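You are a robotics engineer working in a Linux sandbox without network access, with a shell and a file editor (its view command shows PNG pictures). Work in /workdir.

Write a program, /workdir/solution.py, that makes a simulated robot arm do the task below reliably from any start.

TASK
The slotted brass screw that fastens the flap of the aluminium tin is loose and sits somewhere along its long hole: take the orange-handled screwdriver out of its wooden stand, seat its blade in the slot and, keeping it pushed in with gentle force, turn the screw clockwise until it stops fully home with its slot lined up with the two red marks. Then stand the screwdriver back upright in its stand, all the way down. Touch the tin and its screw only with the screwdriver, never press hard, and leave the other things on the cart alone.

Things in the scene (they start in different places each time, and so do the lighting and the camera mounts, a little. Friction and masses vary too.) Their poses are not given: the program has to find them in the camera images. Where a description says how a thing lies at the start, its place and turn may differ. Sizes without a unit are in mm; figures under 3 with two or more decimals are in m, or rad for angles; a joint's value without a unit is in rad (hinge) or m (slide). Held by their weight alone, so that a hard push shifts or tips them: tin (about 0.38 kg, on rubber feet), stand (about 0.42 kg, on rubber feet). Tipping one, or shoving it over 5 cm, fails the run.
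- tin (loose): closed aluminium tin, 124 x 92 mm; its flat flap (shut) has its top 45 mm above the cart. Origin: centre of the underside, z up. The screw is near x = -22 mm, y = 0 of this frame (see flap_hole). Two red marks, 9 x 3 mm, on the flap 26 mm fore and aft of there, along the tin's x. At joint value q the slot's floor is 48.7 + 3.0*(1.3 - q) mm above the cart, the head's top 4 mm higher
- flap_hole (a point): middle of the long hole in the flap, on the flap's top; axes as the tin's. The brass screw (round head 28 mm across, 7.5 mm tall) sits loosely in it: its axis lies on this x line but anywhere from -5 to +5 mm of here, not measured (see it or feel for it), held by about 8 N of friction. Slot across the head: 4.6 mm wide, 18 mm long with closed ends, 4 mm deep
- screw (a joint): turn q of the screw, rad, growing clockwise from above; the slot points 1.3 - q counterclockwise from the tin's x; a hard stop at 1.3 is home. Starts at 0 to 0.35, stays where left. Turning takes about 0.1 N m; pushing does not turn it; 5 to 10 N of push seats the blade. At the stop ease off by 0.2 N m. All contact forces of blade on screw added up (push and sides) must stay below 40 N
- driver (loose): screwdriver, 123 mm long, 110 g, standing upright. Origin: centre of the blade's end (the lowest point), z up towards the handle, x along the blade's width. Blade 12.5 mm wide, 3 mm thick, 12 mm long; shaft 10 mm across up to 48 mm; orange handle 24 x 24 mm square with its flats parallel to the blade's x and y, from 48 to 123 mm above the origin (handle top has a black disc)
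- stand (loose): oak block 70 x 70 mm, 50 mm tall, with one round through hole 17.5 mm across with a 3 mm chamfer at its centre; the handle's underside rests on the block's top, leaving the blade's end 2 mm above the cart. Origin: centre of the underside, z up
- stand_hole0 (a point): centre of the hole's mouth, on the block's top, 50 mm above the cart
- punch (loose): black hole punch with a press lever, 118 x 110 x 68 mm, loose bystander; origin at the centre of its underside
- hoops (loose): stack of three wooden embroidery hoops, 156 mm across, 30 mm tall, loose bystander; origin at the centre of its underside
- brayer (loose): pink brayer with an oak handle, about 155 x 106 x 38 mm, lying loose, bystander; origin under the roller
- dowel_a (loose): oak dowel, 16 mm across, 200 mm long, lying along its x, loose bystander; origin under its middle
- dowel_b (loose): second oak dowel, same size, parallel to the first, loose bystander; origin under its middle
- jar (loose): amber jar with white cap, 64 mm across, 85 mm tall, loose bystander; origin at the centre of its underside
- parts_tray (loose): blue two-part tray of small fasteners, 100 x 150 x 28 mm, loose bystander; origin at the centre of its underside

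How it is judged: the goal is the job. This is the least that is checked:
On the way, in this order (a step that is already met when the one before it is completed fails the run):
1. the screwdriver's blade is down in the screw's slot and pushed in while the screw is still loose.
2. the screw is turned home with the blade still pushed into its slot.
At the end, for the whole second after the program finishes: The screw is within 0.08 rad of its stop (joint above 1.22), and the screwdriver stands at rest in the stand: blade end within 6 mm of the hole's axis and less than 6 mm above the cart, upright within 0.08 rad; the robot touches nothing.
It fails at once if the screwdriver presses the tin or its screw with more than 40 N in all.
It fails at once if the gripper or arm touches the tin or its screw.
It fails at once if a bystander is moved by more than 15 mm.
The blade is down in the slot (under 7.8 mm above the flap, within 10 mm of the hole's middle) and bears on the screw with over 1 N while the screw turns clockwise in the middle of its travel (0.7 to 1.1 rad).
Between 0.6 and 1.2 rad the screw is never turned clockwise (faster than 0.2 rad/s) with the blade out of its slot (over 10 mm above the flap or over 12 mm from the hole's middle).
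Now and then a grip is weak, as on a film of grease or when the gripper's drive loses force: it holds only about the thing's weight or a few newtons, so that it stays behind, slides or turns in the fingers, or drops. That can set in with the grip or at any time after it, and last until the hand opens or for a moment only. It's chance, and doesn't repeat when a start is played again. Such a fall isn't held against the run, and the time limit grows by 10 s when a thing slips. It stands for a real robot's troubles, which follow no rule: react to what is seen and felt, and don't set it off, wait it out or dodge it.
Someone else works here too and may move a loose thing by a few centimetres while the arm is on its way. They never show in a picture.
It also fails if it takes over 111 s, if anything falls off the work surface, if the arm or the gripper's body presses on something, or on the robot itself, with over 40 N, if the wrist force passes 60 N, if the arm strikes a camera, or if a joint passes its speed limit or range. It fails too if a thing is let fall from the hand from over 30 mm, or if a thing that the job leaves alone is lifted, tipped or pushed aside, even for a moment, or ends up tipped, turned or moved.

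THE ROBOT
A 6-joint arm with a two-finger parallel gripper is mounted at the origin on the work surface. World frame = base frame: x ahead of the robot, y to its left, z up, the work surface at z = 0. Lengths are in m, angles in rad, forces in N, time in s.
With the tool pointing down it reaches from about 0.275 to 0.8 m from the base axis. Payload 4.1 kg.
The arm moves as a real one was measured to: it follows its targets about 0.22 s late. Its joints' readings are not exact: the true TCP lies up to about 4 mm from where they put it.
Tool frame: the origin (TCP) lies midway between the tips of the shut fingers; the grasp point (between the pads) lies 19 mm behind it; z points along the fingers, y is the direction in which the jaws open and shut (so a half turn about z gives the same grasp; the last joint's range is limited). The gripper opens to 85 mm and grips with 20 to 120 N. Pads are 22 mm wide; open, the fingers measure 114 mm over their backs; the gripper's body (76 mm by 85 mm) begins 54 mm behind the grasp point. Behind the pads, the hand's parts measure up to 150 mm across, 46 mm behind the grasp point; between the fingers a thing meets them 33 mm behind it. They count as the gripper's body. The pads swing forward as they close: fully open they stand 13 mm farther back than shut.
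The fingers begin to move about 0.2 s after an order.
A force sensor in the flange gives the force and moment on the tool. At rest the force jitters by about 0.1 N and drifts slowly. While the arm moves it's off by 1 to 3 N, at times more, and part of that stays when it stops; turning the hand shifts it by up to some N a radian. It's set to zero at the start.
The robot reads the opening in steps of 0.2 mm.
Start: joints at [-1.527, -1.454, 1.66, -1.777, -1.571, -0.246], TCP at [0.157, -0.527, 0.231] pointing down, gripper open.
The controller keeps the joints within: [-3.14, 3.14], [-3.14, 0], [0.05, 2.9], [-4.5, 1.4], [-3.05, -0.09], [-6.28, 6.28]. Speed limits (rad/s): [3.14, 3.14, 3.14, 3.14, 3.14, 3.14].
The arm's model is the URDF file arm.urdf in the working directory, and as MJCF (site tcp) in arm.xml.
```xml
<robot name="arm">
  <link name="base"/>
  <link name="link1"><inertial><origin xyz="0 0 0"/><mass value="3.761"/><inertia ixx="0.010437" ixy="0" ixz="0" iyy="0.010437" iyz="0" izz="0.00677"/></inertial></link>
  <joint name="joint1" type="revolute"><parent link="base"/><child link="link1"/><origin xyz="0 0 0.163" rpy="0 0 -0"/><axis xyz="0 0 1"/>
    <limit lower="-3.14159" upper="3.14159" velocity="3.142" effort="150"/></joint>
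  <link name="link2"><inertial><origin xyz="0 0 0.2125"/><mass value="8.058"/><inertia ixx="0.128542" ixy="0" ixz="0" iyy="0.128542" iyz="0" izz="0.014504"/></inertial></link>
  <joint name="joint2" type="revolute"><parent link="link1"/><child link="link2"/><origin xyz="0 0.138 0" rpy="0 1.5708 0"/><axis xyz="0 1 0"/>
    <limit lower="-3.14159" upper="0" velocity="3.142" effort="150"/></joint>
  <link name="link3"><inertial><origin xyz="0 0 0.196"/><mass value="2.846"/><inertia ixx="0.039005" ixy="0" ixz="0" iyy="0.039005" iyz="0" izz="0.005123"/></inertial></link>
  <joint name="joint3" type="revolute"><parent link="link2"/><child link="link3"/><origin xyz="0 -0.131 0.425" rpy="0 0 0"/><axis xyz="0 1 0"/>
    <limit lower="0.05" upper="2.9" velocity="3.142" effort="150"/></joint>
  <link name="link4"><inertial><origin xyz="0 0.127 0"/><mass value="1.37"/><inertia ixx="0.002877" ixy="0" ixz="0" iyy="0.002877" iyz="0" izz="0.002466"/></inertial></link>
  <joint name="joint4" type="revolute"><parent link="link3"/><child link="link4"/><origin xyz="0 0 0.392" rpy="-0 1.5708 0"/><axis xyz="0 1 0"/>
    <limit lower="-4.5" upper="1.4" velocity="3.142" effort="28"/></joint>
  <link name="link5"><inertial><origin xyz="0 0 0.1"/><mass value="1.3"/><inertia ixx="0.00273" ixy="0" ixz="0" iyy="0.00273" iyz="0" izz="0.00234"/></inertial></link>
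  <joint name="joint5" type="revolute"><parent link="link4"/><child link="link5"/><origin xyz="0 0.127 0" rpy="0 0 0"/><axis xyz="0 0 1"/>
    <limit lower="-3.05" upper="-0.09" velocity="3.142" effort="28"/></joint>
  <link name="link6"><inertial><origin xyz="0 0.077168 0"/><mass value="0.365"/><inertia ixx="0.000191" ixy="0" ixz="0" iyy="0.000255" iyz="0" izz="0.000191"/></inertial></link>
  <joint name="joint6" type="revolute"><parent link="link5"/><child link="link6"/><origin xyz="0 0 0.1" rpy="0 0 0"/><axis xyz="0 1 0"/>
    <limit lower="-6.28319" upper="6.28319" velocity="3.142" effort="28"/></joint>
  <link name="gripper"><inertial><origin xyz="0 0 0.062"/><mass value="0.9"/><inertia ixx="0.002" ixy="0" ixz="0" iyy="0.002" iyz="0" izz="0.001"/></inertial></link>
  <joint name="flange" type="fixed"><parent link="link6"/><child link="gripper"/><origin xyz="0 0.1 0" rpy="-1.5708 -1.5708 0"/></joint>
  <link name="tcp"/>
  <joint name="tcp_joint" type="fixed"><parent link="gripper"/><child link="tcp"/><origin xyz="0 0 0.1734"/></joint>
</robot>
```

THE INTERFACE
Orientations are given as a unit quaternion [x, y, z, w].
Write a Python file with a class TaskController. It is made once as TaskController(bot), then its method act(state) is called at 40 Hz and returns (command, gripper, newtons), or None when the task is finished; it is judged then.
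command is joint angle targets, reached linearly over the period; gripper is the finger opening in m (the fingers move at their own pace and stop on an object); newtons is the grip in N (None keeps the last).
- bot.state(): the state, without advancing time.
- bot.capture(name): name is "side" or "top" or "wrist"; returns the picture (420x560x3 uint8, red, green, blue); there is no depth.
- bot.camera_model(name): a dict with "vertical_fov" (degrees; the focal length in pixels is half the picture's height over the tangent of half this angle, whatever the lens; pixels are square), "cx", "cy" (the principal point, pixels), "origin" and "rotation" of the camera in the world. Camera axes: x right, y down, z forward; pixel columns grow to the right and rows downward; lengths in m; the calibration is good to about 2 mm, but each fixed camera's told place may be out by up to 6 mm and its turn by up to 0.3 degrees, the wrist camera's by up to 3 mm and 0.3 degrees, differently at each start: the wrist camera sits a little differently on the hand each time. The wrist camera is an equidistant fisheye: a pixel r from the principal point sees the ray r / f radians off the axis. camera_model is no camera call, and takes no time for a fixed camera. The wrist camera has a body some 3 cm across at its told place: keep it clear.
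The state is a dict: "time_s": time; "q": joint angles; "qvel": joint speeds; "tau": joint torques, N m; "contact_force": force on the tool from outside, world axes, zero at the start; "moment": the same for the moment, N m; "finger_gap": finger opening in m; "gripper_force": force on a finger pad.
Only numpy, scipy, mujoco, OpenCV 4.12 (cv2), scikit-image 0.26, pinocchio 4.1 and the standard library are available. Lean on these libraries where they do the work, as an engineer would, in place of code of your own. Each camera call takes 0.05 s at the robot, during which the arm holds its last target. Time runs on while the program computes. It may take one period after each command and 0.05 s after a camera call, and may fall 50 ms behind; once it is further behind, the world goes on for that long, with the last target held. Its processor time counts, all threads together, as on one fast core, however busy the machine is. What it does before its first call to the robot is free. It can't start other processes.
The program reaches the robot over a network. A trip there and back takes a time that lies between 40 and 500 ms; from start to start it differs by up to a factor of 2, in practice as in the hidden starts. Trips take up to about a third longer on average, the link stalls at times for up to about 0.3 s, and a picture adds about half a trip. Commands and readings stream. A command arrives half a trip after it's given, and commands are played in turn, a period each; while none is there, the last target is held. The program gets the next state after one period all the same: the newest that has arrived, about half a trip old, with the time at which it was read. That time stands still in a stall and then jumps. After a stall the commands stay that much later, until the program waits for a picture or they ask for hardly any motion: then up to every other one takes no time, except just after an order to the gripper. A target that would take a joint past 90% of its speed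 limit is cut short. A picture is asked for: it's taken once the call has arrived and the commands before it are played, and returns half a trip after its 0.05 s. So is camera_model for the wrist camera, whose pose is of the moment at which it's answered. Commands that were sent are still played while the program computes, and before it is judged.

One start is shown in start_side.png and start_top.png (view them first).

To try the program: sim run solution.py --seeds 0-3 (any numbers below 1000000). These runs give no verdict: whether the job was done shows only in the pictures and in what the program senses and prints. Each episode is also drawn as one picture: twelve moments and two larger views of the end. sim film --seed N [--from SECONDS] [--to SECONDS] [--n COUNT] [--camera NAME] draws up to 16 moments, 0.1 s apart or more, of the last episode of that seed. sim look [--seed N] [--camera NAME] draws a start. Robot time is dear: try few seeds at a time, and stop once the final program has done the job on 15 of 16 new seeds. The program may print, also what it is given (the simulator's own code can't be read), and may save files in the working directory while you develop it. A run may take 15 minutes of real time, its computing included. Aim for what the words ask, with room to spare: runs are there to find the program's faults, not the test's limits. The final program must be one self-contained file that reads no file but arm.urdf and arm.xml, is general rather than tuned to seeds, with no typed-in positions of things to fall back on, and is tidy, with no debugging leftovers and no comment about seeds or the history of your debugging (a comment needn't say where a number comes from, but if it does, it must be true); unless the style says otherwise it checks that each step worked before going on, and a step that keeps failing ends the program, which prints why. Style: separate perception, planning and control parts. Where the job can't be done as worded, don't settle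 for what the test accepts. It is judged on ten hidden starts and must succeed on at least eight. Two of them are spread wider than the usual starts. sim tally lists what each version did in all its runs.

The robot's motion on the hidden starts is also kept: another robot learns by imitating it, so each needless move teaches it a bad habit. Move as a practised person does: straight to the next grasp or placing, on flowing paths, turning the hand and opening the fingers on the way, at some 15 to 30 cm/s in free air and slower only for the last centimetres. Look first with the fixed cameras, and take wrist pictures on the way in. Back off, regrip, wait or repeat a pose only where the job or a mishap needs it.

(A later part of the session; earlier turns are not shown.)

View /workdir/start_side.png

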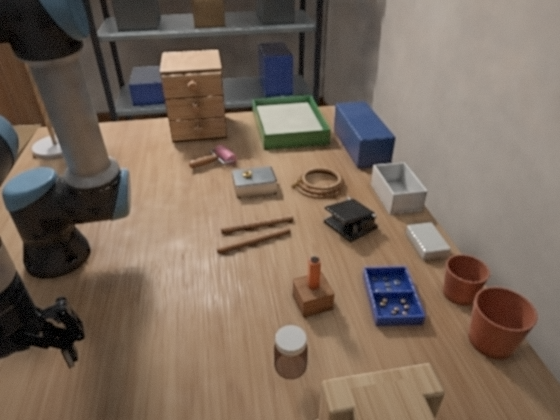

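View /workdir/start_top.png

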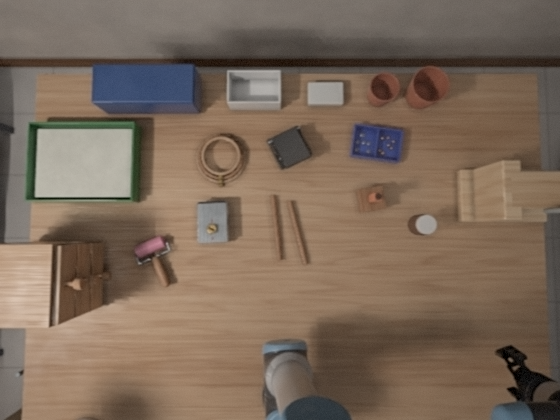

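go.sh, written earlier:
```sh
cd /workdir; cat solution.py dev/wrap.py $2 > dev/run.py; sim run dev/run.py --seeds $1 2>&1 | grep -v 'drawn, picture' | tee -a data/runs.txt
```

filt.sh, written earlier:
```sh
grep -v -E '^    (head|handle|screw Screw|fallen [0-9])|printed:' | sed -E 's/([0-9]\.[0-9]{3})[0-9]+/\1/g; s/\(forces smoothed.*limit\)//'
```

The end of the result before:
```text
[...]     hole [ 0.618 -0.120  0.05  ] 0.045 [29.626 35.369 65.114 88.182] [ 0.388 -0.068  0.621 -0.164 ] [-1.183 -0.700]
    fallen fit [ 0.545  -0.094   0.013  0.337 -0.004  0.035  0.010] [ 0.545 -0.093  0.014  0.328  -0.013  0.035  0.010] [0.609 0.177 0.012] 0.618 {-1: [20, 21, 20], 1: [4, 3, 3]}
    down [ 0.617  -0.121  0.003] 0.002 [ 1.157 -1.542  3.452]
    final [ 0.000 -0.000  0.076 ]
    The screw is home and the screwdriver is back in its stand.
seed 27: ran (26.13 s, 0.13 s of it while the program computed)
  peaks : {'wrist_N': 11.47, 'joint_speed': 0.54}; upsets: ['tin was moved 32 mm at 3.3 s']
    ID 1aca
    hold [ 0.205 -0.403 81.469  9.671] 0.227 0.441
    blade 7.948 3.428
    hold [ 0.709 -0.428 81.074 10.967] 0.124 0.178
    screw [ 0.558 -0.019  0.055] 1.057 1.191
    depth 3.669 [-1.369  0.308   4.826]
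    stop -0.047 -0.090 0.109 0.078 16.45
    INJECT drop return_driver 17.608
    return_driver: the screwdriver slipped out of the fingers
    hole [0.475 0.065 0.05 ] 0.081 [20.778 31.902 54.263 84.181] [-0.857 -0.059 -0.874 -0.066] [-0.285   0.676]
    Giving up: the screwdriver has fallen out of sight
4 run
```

```bash
cd /workdir && cat -n solution.py | sed -n 1,560p
```

```bash
cd /workdir && cat -n solution.py | sed -n 560,1200p
```

```bash
cd /workdir && cat dev/go.sh dev/filt.sh dev/wrap.py dev/log.py dev/show.py dev/lib.py; tail -80 data/runs.txt
```

```text
     1	"""Turn the tin's slotted screw home with the screwdriver, then stand the screwdriver back.
     2	
     3	Three parts: perception (pictures -> poses), planning (kinematics and paths) and control
     4	(the job, written as generators that yield once per command period).
     5	"""
     6	from collections import Counter, deque
     7	from dataclasses import dataclass
     8	
     9	import cv2
    10	import mujoco
    11	import numpy as np
    12	from scipy.integrate import trapezoid
    13	from scipy.interpolate import BSpline
    14	from scipy.optimize import least_squares
    15	from scipy.spatial.transform import Rotation
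    16	
    17	cv2.setNumThreads(1)
    18	
    19	DT = 0.025
    20	UP = np.array([0.0, 0.0, 1.0])
    21	
    22	# Sizes of the things (m, rad).
    23	TIN_SIZE = (0.124, 0.092)
    24	FLAP_Z = 0.045
    25	MARK_X = 0.026
    26	SLOT_SIZE = (0.018, 0.0046)
    27	SLOT_DEPTH = 0.004
    28	SLOT_FLOOR_HOME = 0.0487
    29	SCREW_LEAD = 0.003          # sinking per radian
    30	SCREW_TRAVEL = 1.3
    31	BLADE_PLAY = 0.235          # turn of the blade in the slot before the screw follows, measured
    32	STAND_Z = 0.050
    33	TIP_REST_Z = 0.002          # the blade's end while the driver is in its stand
    34	DISC_Z = 0.126              # the handle's black disc while the driver is in its stand
    35	
    36	
    37	def rot_z(angle):
    38	    return Rotation.from_rotvec([0.0, 0.0, angle]).as_matrix()
    39	
    40	
    41	def rot_y(angle):
    42	    return Rotation.from_rotvec([0.0, angle, 0.0]).as_matrix()
    43	
    44	
    45	def hand_rot(yaw, lean=0.0):
    46	    """A tool frame pointing down with its x along yaw, then leant back about its y."""
    47	    return rot_z(yaw) @ np.diag([1.0, -1.0, -1.0]) @ rot_y(-lean)
    48	
    49	
    50	def heading(yaw):
    51	    return np.array([np.cos(yaw), np.sin(yaw), 0.0])
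    52	
    53	
    54	def yaw_of(rot):
    55	    """Heading of a downward frame, read from its y axis, which stays level when it pitches."""
    56	    return np.arctan2(rot[0, 1], -rot[1, 1])
    57	
    58	
    59	def nearest(angle, reference, period):
    60	    """The equivalent of an angle, modulo a period, that lies closest to the reference."""
    61	    return reference + (angle - reference + period / 2) % period - period / 2
    62	
    63	
    64	def at_height(point, z):
    65	    return np.array([point[0], point[1], z])
    66	
    67	
    68	def level_distance(a, b):
    69	    return np.hypot(a[0] - b[0], a[1] - b[1])
    70	
    71	
    72	# =============================================================================================
    73	# Perception
    74	# =============================================================================================
    75	
    76	@dataclass
    77	class View:
    78	    """A picture with the optics and the pose of its camera."""
    79	    image: np.ndarray
    80	    model: dict
    81	    origin: np.ndarray
    82	    rot: np.ndarray
    83	    fisheye: bool
    84	
    85	    def project(self, points):
    86	        focal = self.image.shape[0] / 2 / np.tan(np.radians(self.model["vertical_fov"]) / 2)
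    87	        local = (points - self.origin) @ self.rot
    88	        if self.fisheye:
    89	            radius = np.maximum(np.hypot(local[..., 0], local[..., 1]), 1e-9)
    90	            scale = np.arctan2(radius, local[..., 2]) / radius
    91	        else:
    92	            scale = 1 / local[..., 2]
    93	        return focal * local[..., :2] * scale[..., None] + [self.model["cx"], self.model["cy"]]
    94	
    95	    def sample(self, points, layer=None):
    96	        """The picture, or a layer derived from it, at an array of points in space."""
    97	        return read_pixels(self.image if layer is None else layer, self.project(points))
    98	
    99	    def placed(self, position, rot):
   100	        """This view, given in some frame, as seen from outside, with that frame at a pose."""
   101	        return View(self.image, self.model, position + rot @ self.origin, rot @ self.rot,
   102	                    self.fisheye)
   103	
   104	
   105	@dataclass
   106	class Screw:
   107	    centre: np.ndarray      # middle of the slot's mouth
   108	    slot_yaw: float
   109	    marks_yaw: float
   110	    marks: tuple = ()
   111	
   112	    @property
   113	    def remaining(self):
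   114	        """Clockwise turn that is left until the slot lines up with the marks."""
   115	        return nearest(self.slot_yaw - self.marks_yaw, SCREW_TRAVEL / 2, np.pi)
   116	
   117	
   118	@dataclass
   119	class Hold:
   120	    """The driver in the tool frame: its blade's end, and its turn between the pads."""
   121	    tip: np.ndarray
   122	    pitch: float = 0.0
   123	
   124	
   125	def read_pixels(layer, pixels):
   126	    flat = pixels.reshape(-1, pixels.shape[-2], 2).astype(np.float32)
   127	    values = cv2.remap(layer, flat, None, cv2.INTER_LINEAR, borderMode=cv2.BORDER_REPLICATE)
   128	    return values.reshape(pixels.shape[:-1] + layer.shape[2:])
   129	
   130	
   131	def level_grid(xs, ys, z):
   132	    x, y = np.meshgrid(xs, ys)
   133	    return np.stack([x, y, np.full_like(x, z)], axis=-1)
   134	
   135	
   136	def level_patch(centre, half, step):
   137	    offsets = np.arange(-half, half + step / 2, step)
   138	    return level_grid(centre[0] + offsets, centre[1] + offsets, centre[2])
   139	
   140	
   141	def tones(image):
   142	    """Redness, warmth (red over blue) and lightness; as logarithms, so shade matters little."""
   143	    log = np.log(image.astype(np.float32) + 8)
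   144	    return log[..., 0] - log[..., 1], log[..., 0] - log[..., 2], log.mean(axis=-1)
   145	
   146	
   147	def blur(layer, sigma):
   148	    return cv2.GaussianBlur(layer, (0, 0), sigma)
   149	
   150	
   151	def ring_mean(layer, inner, outer):
   152	    """Mean over a ring round every cell; the radii are in cells."""
   153	    distance = np.hypot(*np.mgrid[-outer:outer + 1, -outer:outer + 1])
   154	    ring = ((distance >= inner) & (distance <= outer)).astype(np.float32)
   155	    return cv2.filter2D(layer, -1, ring / ring.sum())
   156	
   157	
   158	def peak(score, points):
   159	    index = np.unravel_index(score.argmax(), score.shape)
   160	    return points[index], score[index]
   161	
   162	
   163	def edge_profiles(layer, ends, offsets):
   164	    """Contrast across picture segments, shifted sideways by each offset; and their normals."""
   165	    along = ends[..., 1, :] - ends[..., 0, :]
   166	    normals = along[..., ::-1] * [1, -1] / np.linalg.norm(along, axis=-1, keepdims=True)
   167	    line = ends[..., :1, :] + np.linspace(0, 1, 10)[:, None] * along[..., None, :]
   168	    sides = [read_pixels(layer, line[..., None, :, :]
   169	                         + (offsets + side)[:, None, None] * normals[..., None, None, :])
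   170	             for side in (-0.9, 0.9)]
   171	    return np.linalg.norm((sides[1] - sides[0]).mean(axis=-2), axis=-1), normals
   172	
   173	
   174	def fit_edges(view, layer, outline, guess, spread, reaches):
   175	    """Adjust the parameters of outline(), a set of segments in space, to the picture's edges.
   176	
   177	    The spread says how far each parameter is expected to stray from the guess. Each round
   178	    looks for the edges within one of the reaches (pixels). Returns the parameters and each
   179	    segment's miss in pixels.
   180	    """
   181	    params = np.array(guess, float)
   182	    for reach in reaches:
   183	        ends = view.project(outline(params))
   184	        offsets = np.arange(-reach, reach + 0.1, 0.25)
   185	        contrast, normals = edge_profiles(layer, ends, offsets)
   186	        best = contrast.max(axis=1, keepdims=True)
   187	        crest = np.clip(contrast - 0.75 * best, 0, None) + 1e-9
   188	        crest *= np.abs(offsets - offsets[contrast.argmax(axis=1), None]) < 1.6
   189	        found = ends.mean(axis=1) + (crest @ offsets / crest.sum(axis=1))[:, None] * normals
   190	        trust = np.minimum(best[:, 0] / 40, 1)
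   191	
   192	        def misses(p):
   193	            return ((view.project(outline(p)).mean(axis=1) - found) * normals).sum(axis=1)
   194	
   195	        params = least_squares(lambda p: np.r_[trust * misses(p), 0.3 * (p - guess) / spread],
   196	                               params, loss="soft_l1", f_scale=0.4, x_scale=spread, ftol=1e-3).x
   197	    return params, misses(params)
   198	
   199	
   200	# ---- Fixed cameras: where things are, roughly ----
   201	
   202	CART_STEP = 0.003
   203	
   204	
   205	def cart_grid(z):
   206	    return level_grid(np.arange(0.2, 0.85, CART_STEP), np.arange(-0.55, 0.55, CART_STEP), z)
   207	
   208	
   209	def locate_tin(top):
   210	    """The screw's place and the tin's yaw: a grey rectangle of its size with a brass spot."""
   211	    points = cart_grid(FLAP_Z)
   212	    _, warmth, light = tones(top.sample(points))
   213	    grey = (warmth < 0.5 * np.median(warmth)) & (warmth > -0.4) & (light > np.median(light) - 0.7)
   214	    grey = cv2.morphologyEx(grey.astype(np.uint8), cv2.MORPH_OPEN, np.ones((3, 3)))
   215	    best, best_score = None, -0.2
   216	    for contour in cv2.findContours(grey, cv2.RETR_EXTERNAL, cv2.CHAIN_APPROX_SIMPLE)[0]:
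   217	        _, size, angle = cv2.minAreaRect(contour)
   218	        misfit = np.abs(np.sort(size)[::-1] * CART_STEP - TIN_SIZE).sum()
   219	        if misfit > 0.06:
   220	            continue
   221	        inside = cv2.fillConvexPoly(np.zeros_like(grey), cv2.convexHull(contour), 1)
   222	        spot, brass = peak(blur(warmth, 2) * cv2.erode(inside, np.ones((9, 9))), points)
   223	        if brass - 10 * misfit > best_score:
   224	            best_score = brass - 10 * misfit
   225	            best = spot, np.radians(angle + 90 * (size[0] < size[1]))
   226	    return best
   227	
   228	
   229	def locate_driver(top, side):
   230	    """The standing driver: a dark dot on a reddish block from above, an orange post from aside."""
   231	    points = cart_grid(DISC_Z)
   232	    redness, _, light = tones(top.sample(points))
   233	    dot = np.clip(blur(light, 4) - blur(light, 1.2), 0, None)
   234	    block = cv2.morphologyEx(blur(redness, 3), cv2.MORPH_TOPHAT, np.ones((35, 35)))
   235	    narrow = cv2.morphologyEx(blur(tones(side.image)[0], 1), cv2.MORPH_TOPHAT, np.ones((1, 21)))
   236	    post = np.min([side.sample(cart_grid(z), narrow) for z in (0.075, 0.09, 0.105)], axis=0)
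   237	    in_reach = np.hypot(points[..., 0], points[..., 1]) < 0.8
   238	    spot, score = peak(dot * block * cv2.dilate(post, np.ones((5, 5))) * in_reach, points)
   239	    return spot if score > 0.002 else None
   240	
   241	
   242	# ---- Wrist camera, in the tool frame: its own mount and the driver in the fingers ----
   243	
   244	def measure_mount_shift(view):
   245	    """How far the wrist camera sits from its told place, from the outline of the open pads."""
   246	    half, z = 0.010, -0.0145
   247	    segments = []
   248	    for y in (-0.0427, 0.0427):
   249	        segments += [[(0.007, y, z), (0, y, z)], [(0, y, z), (-0.008, y, z)],
   250	                     [(half, 1.05 * y, z), (half, 1.14 * y, z)],
   251	                     [(-half, y, z - 0.003), (-half, y, z - 0.015)],
   252	                     [(-half, y, z - 0.015), (-half, y, z - 0.027)]]
   253	    shift, misses = fit_edges(view, view.image.astype(np.float32), lambda s: segments - s,
   254	                              np.zeros(3), np.full(3, 0.004), (12, 5, 2))
   255	    return shift if np.median(np.abs(misses)) < 0.6 else np.zeros(3)
   256	
   257	
   258	def grazing_point(centre, radius, eye, side):
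   259	    """Where a line of sight touches a circle, in the plane."""
   260	    to_eye = eye - centre
   261	    angle = np.arctan2(to_eye[1], to_eye[0]) + side * np.arccos(radius / np.hypot(*to_eye))
   262	    return centre + radius * np.array([np.cos(angle), np.sin(angle)])
   263	
   264	
   265	def held_outline(params, camera):
   266	    """The edges of the held driver that the fingers leave in sight; params: tip and pitch."""
   267	    tip, rot = params[:3], rot_y(params[3])
   268	    eye = (camera - tip) @ rot
   269	    bevel, core, foot = 0.0025, 0.0091, -0.0509
   270	    left = grazing_point(np.array([core, -core]), bevel, eye[:2], -1)
   271	    right = grazing_point(np.array([core, foot]), bevel, eye[1:], 1)
   272	    fx, fz = grazing_point(np.array([core + 0.0004, foot + 0.0004]), bevel, eye[::2], 1)
   273	    shaft = [grazing_point(np.zeros(2), 0.0048, eye[:2], side) for side in (-1, 1)]
   274	    segments = [[(*left, -0.052), (*left, -0.064)], [(*left, -0.064), (*left, -0.076)],
   275	                [(0.002, *right), (0.008, *right)], [(-0.004, *right), (0.002, *right)],
   276	                [(fx, 0.008, fz), (fx, 0.003, fz)], [(fx, -0.003, fz), (fx, -0.008, fz)],
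   277	                [(*shaft[0], -0.013), (*shaft[0], -0.022)],
   278	                [(*shaft[1], -0.012), (*shaft[1], -0.017)]]
   279	    for angle in np.radians([-75, -50, -25, 0, 25, 50, 160, 185]):
   280	        z = -0.124 if angle < np.pi / 2 else -0.126
   281	        segments.append([(0.0097 * np.cos(a), 0.0097 * np.sin(a), z)
   282	                         for a in (angle - 0.12, angle + 0.12)])
   283	    return np.array(segments) @ rot.T + tip
   284	
   285	
   286	def colour_edges(image):
   287	    """A layer in which changes of hue count for more than highlights do."""
   288	    red, green, blue = cv2.split(image.astype(np.float32))
   289	    return cv2.merge([3 * (red - green), 2 * (green - blue), (red + green + blue) / 6])
   290	
   291	
   292	def search_hold(view):
   293	    """A rough pose of a driver that has slid or turned in the fingers, from its orange face."""
   294	    face = [(0.012, y, z) for y in (-0.007, 0.007) for z in np.linspace(-0.052, -0.119, 8)]
   295	    ends = ([(0.012, y, -0.043) for y in (-0.007, 0.007)]
   296	            + [(0.006, y, -0.126) for y in (-0.003, 0.003)])
   297	    flanks = [(0.012, y, z) for y in (-0.015, 0.016) for z in (-0.054, -0.065, -0.1, -0.115)]
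   298	    slides, shifts = np.meshgrid(np.arange(0.066, 0.125, 0.002), np.arange(-0.012, 0.013, 0.002))
   299	    red, green, _ = cv2.split(view.image.astype(np.float32))
   300	    orange = np.clip((red - green) / (red + 25), 0.15, 0.3)
   301	    best_score, best = -np.inf, None
   302	    for pitch in np.arange(-1.1, 1.11, 0.05):
   303	        rot = rot_y(pitch)
   304	        tips = np.stack([shifts, 0 * shifts, slides + 0.019], axis=-1) @ rot.T - 0.019 * UP
   305	        inside, beyond, beside = (view.sample(tips[..., None, :] + np.array(part) @ rot.T,
   306	                                              orange).mean(axis=-1) for part in (face, ends, flanks))
   307	        tip, score = peak(2 * inside - beyond - beside - 0.005 * abs(pitch), tips)
   308	        if score > best_score:
   309	            best_score, best = score, Hold(tip, pitch)
   310	    return best
   311	
   312	
   313	def measure_hold(view, expected):
   314	    """The driver's pose in the fingers, or None if its outline fits nowhere."""
   315	    layer = colour_edges(view.image)
   316	
   317	    def fit(guess, spread):
   318	        params, misses = fit_edges(view, layer, lambda p: held_outline(p, view.origin),
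   319	                                   np.r_[guess.tip, guess.pitch], np.array(spread), (8, 4, 2))
   320	        print("hold", params * 1e3, np.median(np.abs(misses)), np.mean(np.abs(misses)))  # DEV
   321	        return np.mean(np.abs(misses)), Hold(params[:3], params[3])
   322	
   323	    miss, hold = fit(expected, (0.004, 0.004, 0.004, 0.01))
   324	    if miss > 0.6:
   325	        other_miss, other = fit(search_hold(view), (0.01, 0.002, 0.01, 0.1))
   326	        if other_miss < miss:
   327	            miss, hold = other_miss, other
   328	    return hold if miss < 1.0 else None
   329	
   330	
   331	def measure_blade_turn(view, hold):
   332	    """0 if the blade's width lies along the tool's x, a quarter turn if along its y.
   333	
   334	    The square handle does not tell. Either way the blade covers a spot of the picture that
   335	    it leaves free the other way; the spot that differs more from its surroundings decides.
   336	    """
   337	    layer = np.log(view.image.astype(np.float32) + 8)
   338	
   339	    def colours(xs, ys):
   340	        spots = level_grid(np.array(xs), np.array(ys), 0.0) @ rot_y(hold.pitch).T + hold.tip
   341	        return view.sample(spots, layer).reshape(-1, 3)
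   342	
   343	    flanks = np.r_[-0.0105:-0.0079:0.0005, 0.008:0.0106:0.0005]
   344	    around = np.r_[colours(np.r_[-0.002:0.009:0.0007], flanks),
   345	                   colours(np.r_[0.004:0.009:0.0007], np.r_[-0.007:-0.0034:0.0007, 0.0035:0.0071:0.0007])]
   346	    metric = np.linalg.inv(np.cov(around.T) + 1e-4 * np.eye(3))
   347	
   348	    def difference(samples):
   349	        offset = samples.mean(axis=0) - around.mean(axis=0)
   350	        return np.sqrt(offset @ metric @ offset)
   351	
   352	    edge_on = difference(colours(np.r_[0.003:0.0051:0.0005], np.r_[-0.0008:0.0009:0.0004]))
   353	    face_on = np.mean([difference(colours(np.r_[-0.001:0.0006:0.0005], side * np.r_[0.004:0.0056:0.0005]))
   354	                       for side in (-1, 1)])
   355	    print("blade", edge_on, face_on)  # DEV
   356	    return 0.0 if edge_on > face_on else np.pi / 2
   357	
   358	
   359	# ---- Wrist camera, in the world: handle, screw and the stand's hole ----
   360	
   361	def measure_handle(view, near):
   362	    """The standing driver's disc and the yaw of its handle's flats, or None."""
   363	    points = level_patch(at_height(near, DISC_Z), 0.08, 0.001)
   364	    redness = tones(view.sample(points))[0]
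   365	    centre, score = peak(ring_mean(redness, 11, 13) - ring_mean(np.abs(redness), 0, 9), points)
   366	    print("handle", score)  # DEV
   367	    if score < 0.12:
   368	        return None
   369	    points = level_patch(centre, 0.016, 0.0004)
   370	    red = np.log(view.sample(points)[..., 0].astype(np.float32) + 8)
   371	    middle = np.s_[30:-30, 30:-30]
   372	    centre, _ = peak((ring_mean(red, 25, 28) - ring_mean(red, 20, 23))[middle], points[middle])
   373	
   374	    yaws = np.radians(np.arange(0, 90, 1.5))
   375	    angles = yaws[:, None] + np.arange(4) * np.pi / 2
   376	    out = np.stack([np.cos(angles), np.sin(angles), np.zeros_like(angles)], axis=-1)
   377	    along = np.roll(out, -1, axis=1)
   378	    facing = out @ (view.origin - centre) > 0.012
   379	    layer = np.log(view.image.astype(np.float32) + 8)
   380	
   381	    def evidence(start, end):
   382	        ends = view.project(np.stack([start, end], axis=-2))
   383	        return np.sqrt(edge_profiles(layer, ends, np.linspace(-1, 1, 5))[0].max(axis=-1))
   384	
   385	    def rim(z):
   386	        middle = at_height(centre, z) + 0.0117 * out
   387	        return evidence(middle - 0.009 * along, middle + 0.009 * along)
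   388	
   389	    corner = 0.0112 * (out + along)
   390	    upright = evidence(at_height(centre, 0.06) + corner, at_height(centre, 0.114) + corner)
   391	    score = (rim(0.122).sum(axis=1) + 2 * (rim(0.051) * facing).sum(axis=1) / facing.sum(axis=1)
   392	             + (upright * (facing ^ np.roll(facing, -1, axis=1))).sum(axis=1))
   393	    return centre, yaws[score.argmax()]
   394	
   395	
   396	def find_screw_head(view, near):
   397	    """The middle of the brass head on the grey flap, or None."""
   398	    points = level_patch(near, 0.08, 0.001)
   399	    warmth = tones(view.sample(points))[1]
   400	    centre, score = peak(ring_mean(warmth, 0, 13) - ring_mean(np.abs(warmth), 17, 22), points)
   401	    print("head", score)  # DEV
   402	    return centre if score > 0.25 else None
   403	
   404	
   405	def mark_layer(image):
   406	    """Bright where the picture is red, but not where it is orange or brass."""
   407	    red, green, blue = cv2.split(image.astype(np.float32))
   408	    return red - green - 1.5 * np.clip(green - blue, 0, None)
   409	
   410	
   411	def measure_marks(view, head):
   412	    """The middles of the two red marks, or None."""
   413	    layer = mark_layer(view.image)
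   414	    centre = at_height(head, FLAP_Z)
   415	    axes = np.array([heading(yaw) for yaw in np.arange(0, np.pi, 0.02)])
   416	    reach = np.arange(0.018, 0.035, 0.001)[:, None]
   417	    rays = [view.sample(centre + side * reach * axes[:, None], layer).mean(axis=1) for side in (-1, 1)]
   418	    axis, _ = peak(np.minimum(*rays), axes)
   419	    marks = []
   420	    for side in (-1, 1):
   421	        points = level_patch(centre + side * MARK_X * axis, 0.013, 0.0003)
   422	        values = view.sample(points, layer)
   423	        on_line = np.abs((points - centre) @ np.cross(UP, axis)) < 0.006
   424	        values = (values - np.median(values)) * on_line
   425	        if values.max() < 15:
   426	            return None
   427	        weights = np.clip(values / values.max(), 0.3, 0.7) - 0.3
   428	        marks.append(np.average(points.reshape(-1, 3), axis=0, weights=weights.ravel()))
   429	    return marks if abs(np.linalg.norm(marks[1] - marks[0]) - 2 * MARK_X) < 0.004 else None
   430	
   431	
   432	def mark_shows(view, mark):
   433	    """Whether a red mark is seen at the place."""
   434	    values = view.sample(level_patch(mark, 0.01, 0.001), mark_layer(view.image))
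   435	    return values[8:13, 8:13].max() > np.median(values) + 15
   436	
   437	
   438	def measure_slot(view, head):
   439	    """The middle and the yaw of the dark slot, in the level plane through head, or None."""
   440	    points = level_patch(head, 0.013, 0.0003)
   441	    light = view.sample(points).mean(axis=-1)
   442	    on_head = np.linalg.norm(points - head, axis=-1) < 0.0115
   443	    dark = on_head & (light < 0.55 * np.percentile(light[on_head], 65))
   444	    count, labels, stats, _ = cv2.connectedComponentsWithStats(dark.astype(np.uint8))
   445	    if count < 2:
   446	        return None
   447	    cells = points[labels == 1 + stats[1:, cv2.CC_STAT_AREA].argmax()]
   448	    if len(cells) < 300:
   449	        return None
   450	    axis = np.linalg.eigh(np.cov(cells[:, :2].T))[1][:, 1]
   451	    x, y = SLOT_SIZE[0] / 2, SLOT_SIZE[1] / 2
   452	    segments = np.array([segment for s in (-1, 1) for segment in (
   453	        [(-0.007, s * y, 0), (-0.001, s * y, 0)], [(0.001, s * y, 0), (0.007, s * y, 0)],
   454	        [(s * x, -0.001, 0), (s * x, 0.001, 0)])])
   455	    params, misses = fit_edges(view, view.image.astype(np.float32),
   456	                               lambda p: segments @ rot_z(p[2]).T + at_height(p, head[2]),
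   457	                               np.r_[cells.mean(axis=0)[:2], np.arctan2(axis[1], axis[0])],
   458	                               np.array([0.002, 0.002, 0.2]), (2.5, 1.5))
   459	    if np.median(np.abs(misses)) > 0.8:
   460	        return None
   461	    return at_height(params, head[2]), params[2]
   462	
   463	
   464	def along_sight(view, point, z):
   465	    """The point at another height on the same line of sight."""
   466	    return view.origin + (point - view.origin) * (z - view.origin[2]) / (point[2] - view.origin[2])
   467	
   468	
   469	def head_height(remaining):
   470	    """Height of the screw head's top above the cart, for the turn that is left."""
   471	    return SLOT_FLOOR_HOME + SLOT_DEPTH + SCREW_LEAD * remaining
   472	
   473	
   474	def measure_screw(view, near, cart_z):
   475	    """The slot's pose and the marks' direction, or None. cart_z: where the arm finds the cart."""
   476	    head = find_screw_head(view, near)
   477	    marks = None if head is None else measure_marks(view, head)
   478	    slot = None if marks is None else measure_slot(view, head)
   479	    if slot is None:
   480	        return None
   481	    span = marks[1] - marks[0]
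   482	    screw = Screw(*slot, np.arctan2(span[1], span[0]), tuple(marks))
   483	    screw.centre = along_sight(view, screw.centre, cart_z + head_height(screw.remaining))
   484	    print("screw", screw.centre, screw.slot_yaw, screw.remaining)  # DEV
   485	    return screw
   486	
   487	
   488	def measure_hole(view, near):
   489	    """The middle of the stand's hole: a dark disc amid a reddish square block. Or None."""
   490	    points = level_patch(at_height(near, STAND_Z - 0.002), 0.09, 0.001)
   491	    redness, _, light = tones(view.sample(points))
   492	    redness = np.clip(redness, 0, 0.3)
   493	    block = ring_mean(redness, 14, 32) - ring_mean(redness, 52, 58)
   494	    hole = ring_mean(light, 11, 14) - ring_mean(light, 0, 8)
   495	    clutter = np.sqrt(np.abs(ring_mean(light ** 2, 13, 24) - ring_mean(light, 13, 24) ** 2))
   496	    centre, score = peak(np.clip(block, 0.01, None) * (hole - clutter), points)
   497	    centre = at_height(centre, STAND_Z)
   498	
   499	    def sides(params):
   500	        edge = np.array([(0.035, -0.028, 0), (0.035, 0.028, 0)])
   501	        return at_height(params, STAND_Z) + np.array(
   502	            [edge @ rot_z(params[2] + k * np.pi / 2).T for k in range(4)])
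   503	
   504	    layer = 150 * np.log(view.image.astype(np.float32) + 8)
   505	    poses = [at_height(centre, yaw) for yaw in np.arange(30) * np.pi / 60]
   506	    contrast = edge_profiles(layer, view.project(np.array([sides(pose) for pose in poses])),
   507	                             np.arange(-4, 4.1))[0].max(axis=-1)
   508	    best = np.sqrt(contrast).sum(axis=1).argmax()
   509	    params, misses = fit_edges(view, layer, sides, poses[best], np.array([0.001, 0.001, 0.05]), (4, 2))
   510	    print("hole", centre, score, np.sort(contrast[best]), misses, (params - centre)[:2] * 1e3)  # DEV
   511	    if score < 0.003 or np.sort(contrast[best])[1] < 12:
   512	        return None
   513	    return at_height(params, STAND_Z)
   514	
   515	
   516	def behind_driver(view, tip, axis, point, radius):
   517	    """Whether the held driver hides any of a disc from the wrist camera."""
   518	    outline = view.project(tip + np.linspace(0, 0.12, 25)[:, None] * axis)
   519	    widths = np.where(np.arange(25) < 9, 10, 30)
   520	    size = np.linalg.norm(view.project(point + radius * view.rot[:, 0]) - view.project(point))
   521	    return np.any(np.linalg.norm(outline - view.project(point), axis=1) < widths + size)
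   522	
   523	
   524	# ---- Wrist camera: a driver that has fallen ----
   525	
   526	def orange_layer(image):
   527	    redness, warmth, light = tones(image)
   528	    return blur(np.minimum(redness, 2.5 * (warmth - redness)) * (light > 3.6), 0.8)
   529	
   530	
   531	def find_fallen_handle(view, near, reach):
   532	    """The outline (pixels) of an orange bar of the handle's size and its middle, or None."""
   533	    points = level_patch(at_height(near, 0.025), reach, 0.003)
   534	    layer = orange_layer(view.image)
   535	    pixels = view.project(points)
   536	    in_picture = np.all((pixels > 0) & (pixels < view.image.shape[1::-1]), axis=-1)
   537	    orange = view.sample(points, layer) * in_picture
   538	    rows, columns = np.mgrid[-12:13, -12:13]
   539	    best_score, best = 0.08, None
   540	    for yaw in np.arange(0, np.pi, np.pi / 12):
   541	        along = np.abs(columns * np.cos(yaw) + rows * np.sin(yaw)) < 10
   542	        across = rows * np.cos(yaw) - columns * np.sin(yaw)
   543	        bands = [(along & (np.abs(across - offset) < width)).astype(np.float32)
   544	                 for offset, width in ((0, 3), (-8, 1.5), (8, 1.5))]
   545	        bar, *flanks = (cv2.filter2D(orange, -1, band / band.sum()) for band in bands)
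   546	        middle, score = peak((bar - np.maximum(*flanks)) * (bar > 0.36), points)
   547	        if score > best_score:
   548	            best_score, best = score, (middle, yaw)
   549	    print("fallen", best_score, best)  # DEV
   550	    if best is None:
   551	        return None
   552	    middle, yaw = best
   553	    spine = middle + np.linspace(-0.025, 0.025, 11)[:, None] * heading(yaw)
   554	    mask = (layer > 0.76 * np.median(view.sample(spine, layer))).astype(np.uint8)
   555	    labels = cv2.connectedComponents(cv2.morphologyEx(mask, cv2.MORPH_OPEN, np.ones((5, 5))))[1]
   556	    column, row = view.project(spine).astype(int).clip(0, np.array(mask.shape[::-1]) - 1).T
   557	    label = np.bincount(labels[row, column]).argmax()
   558	    return (np.argwhere(labels == label)[:, ::-1], middle, yaw) if label else None
   559	
   560
```

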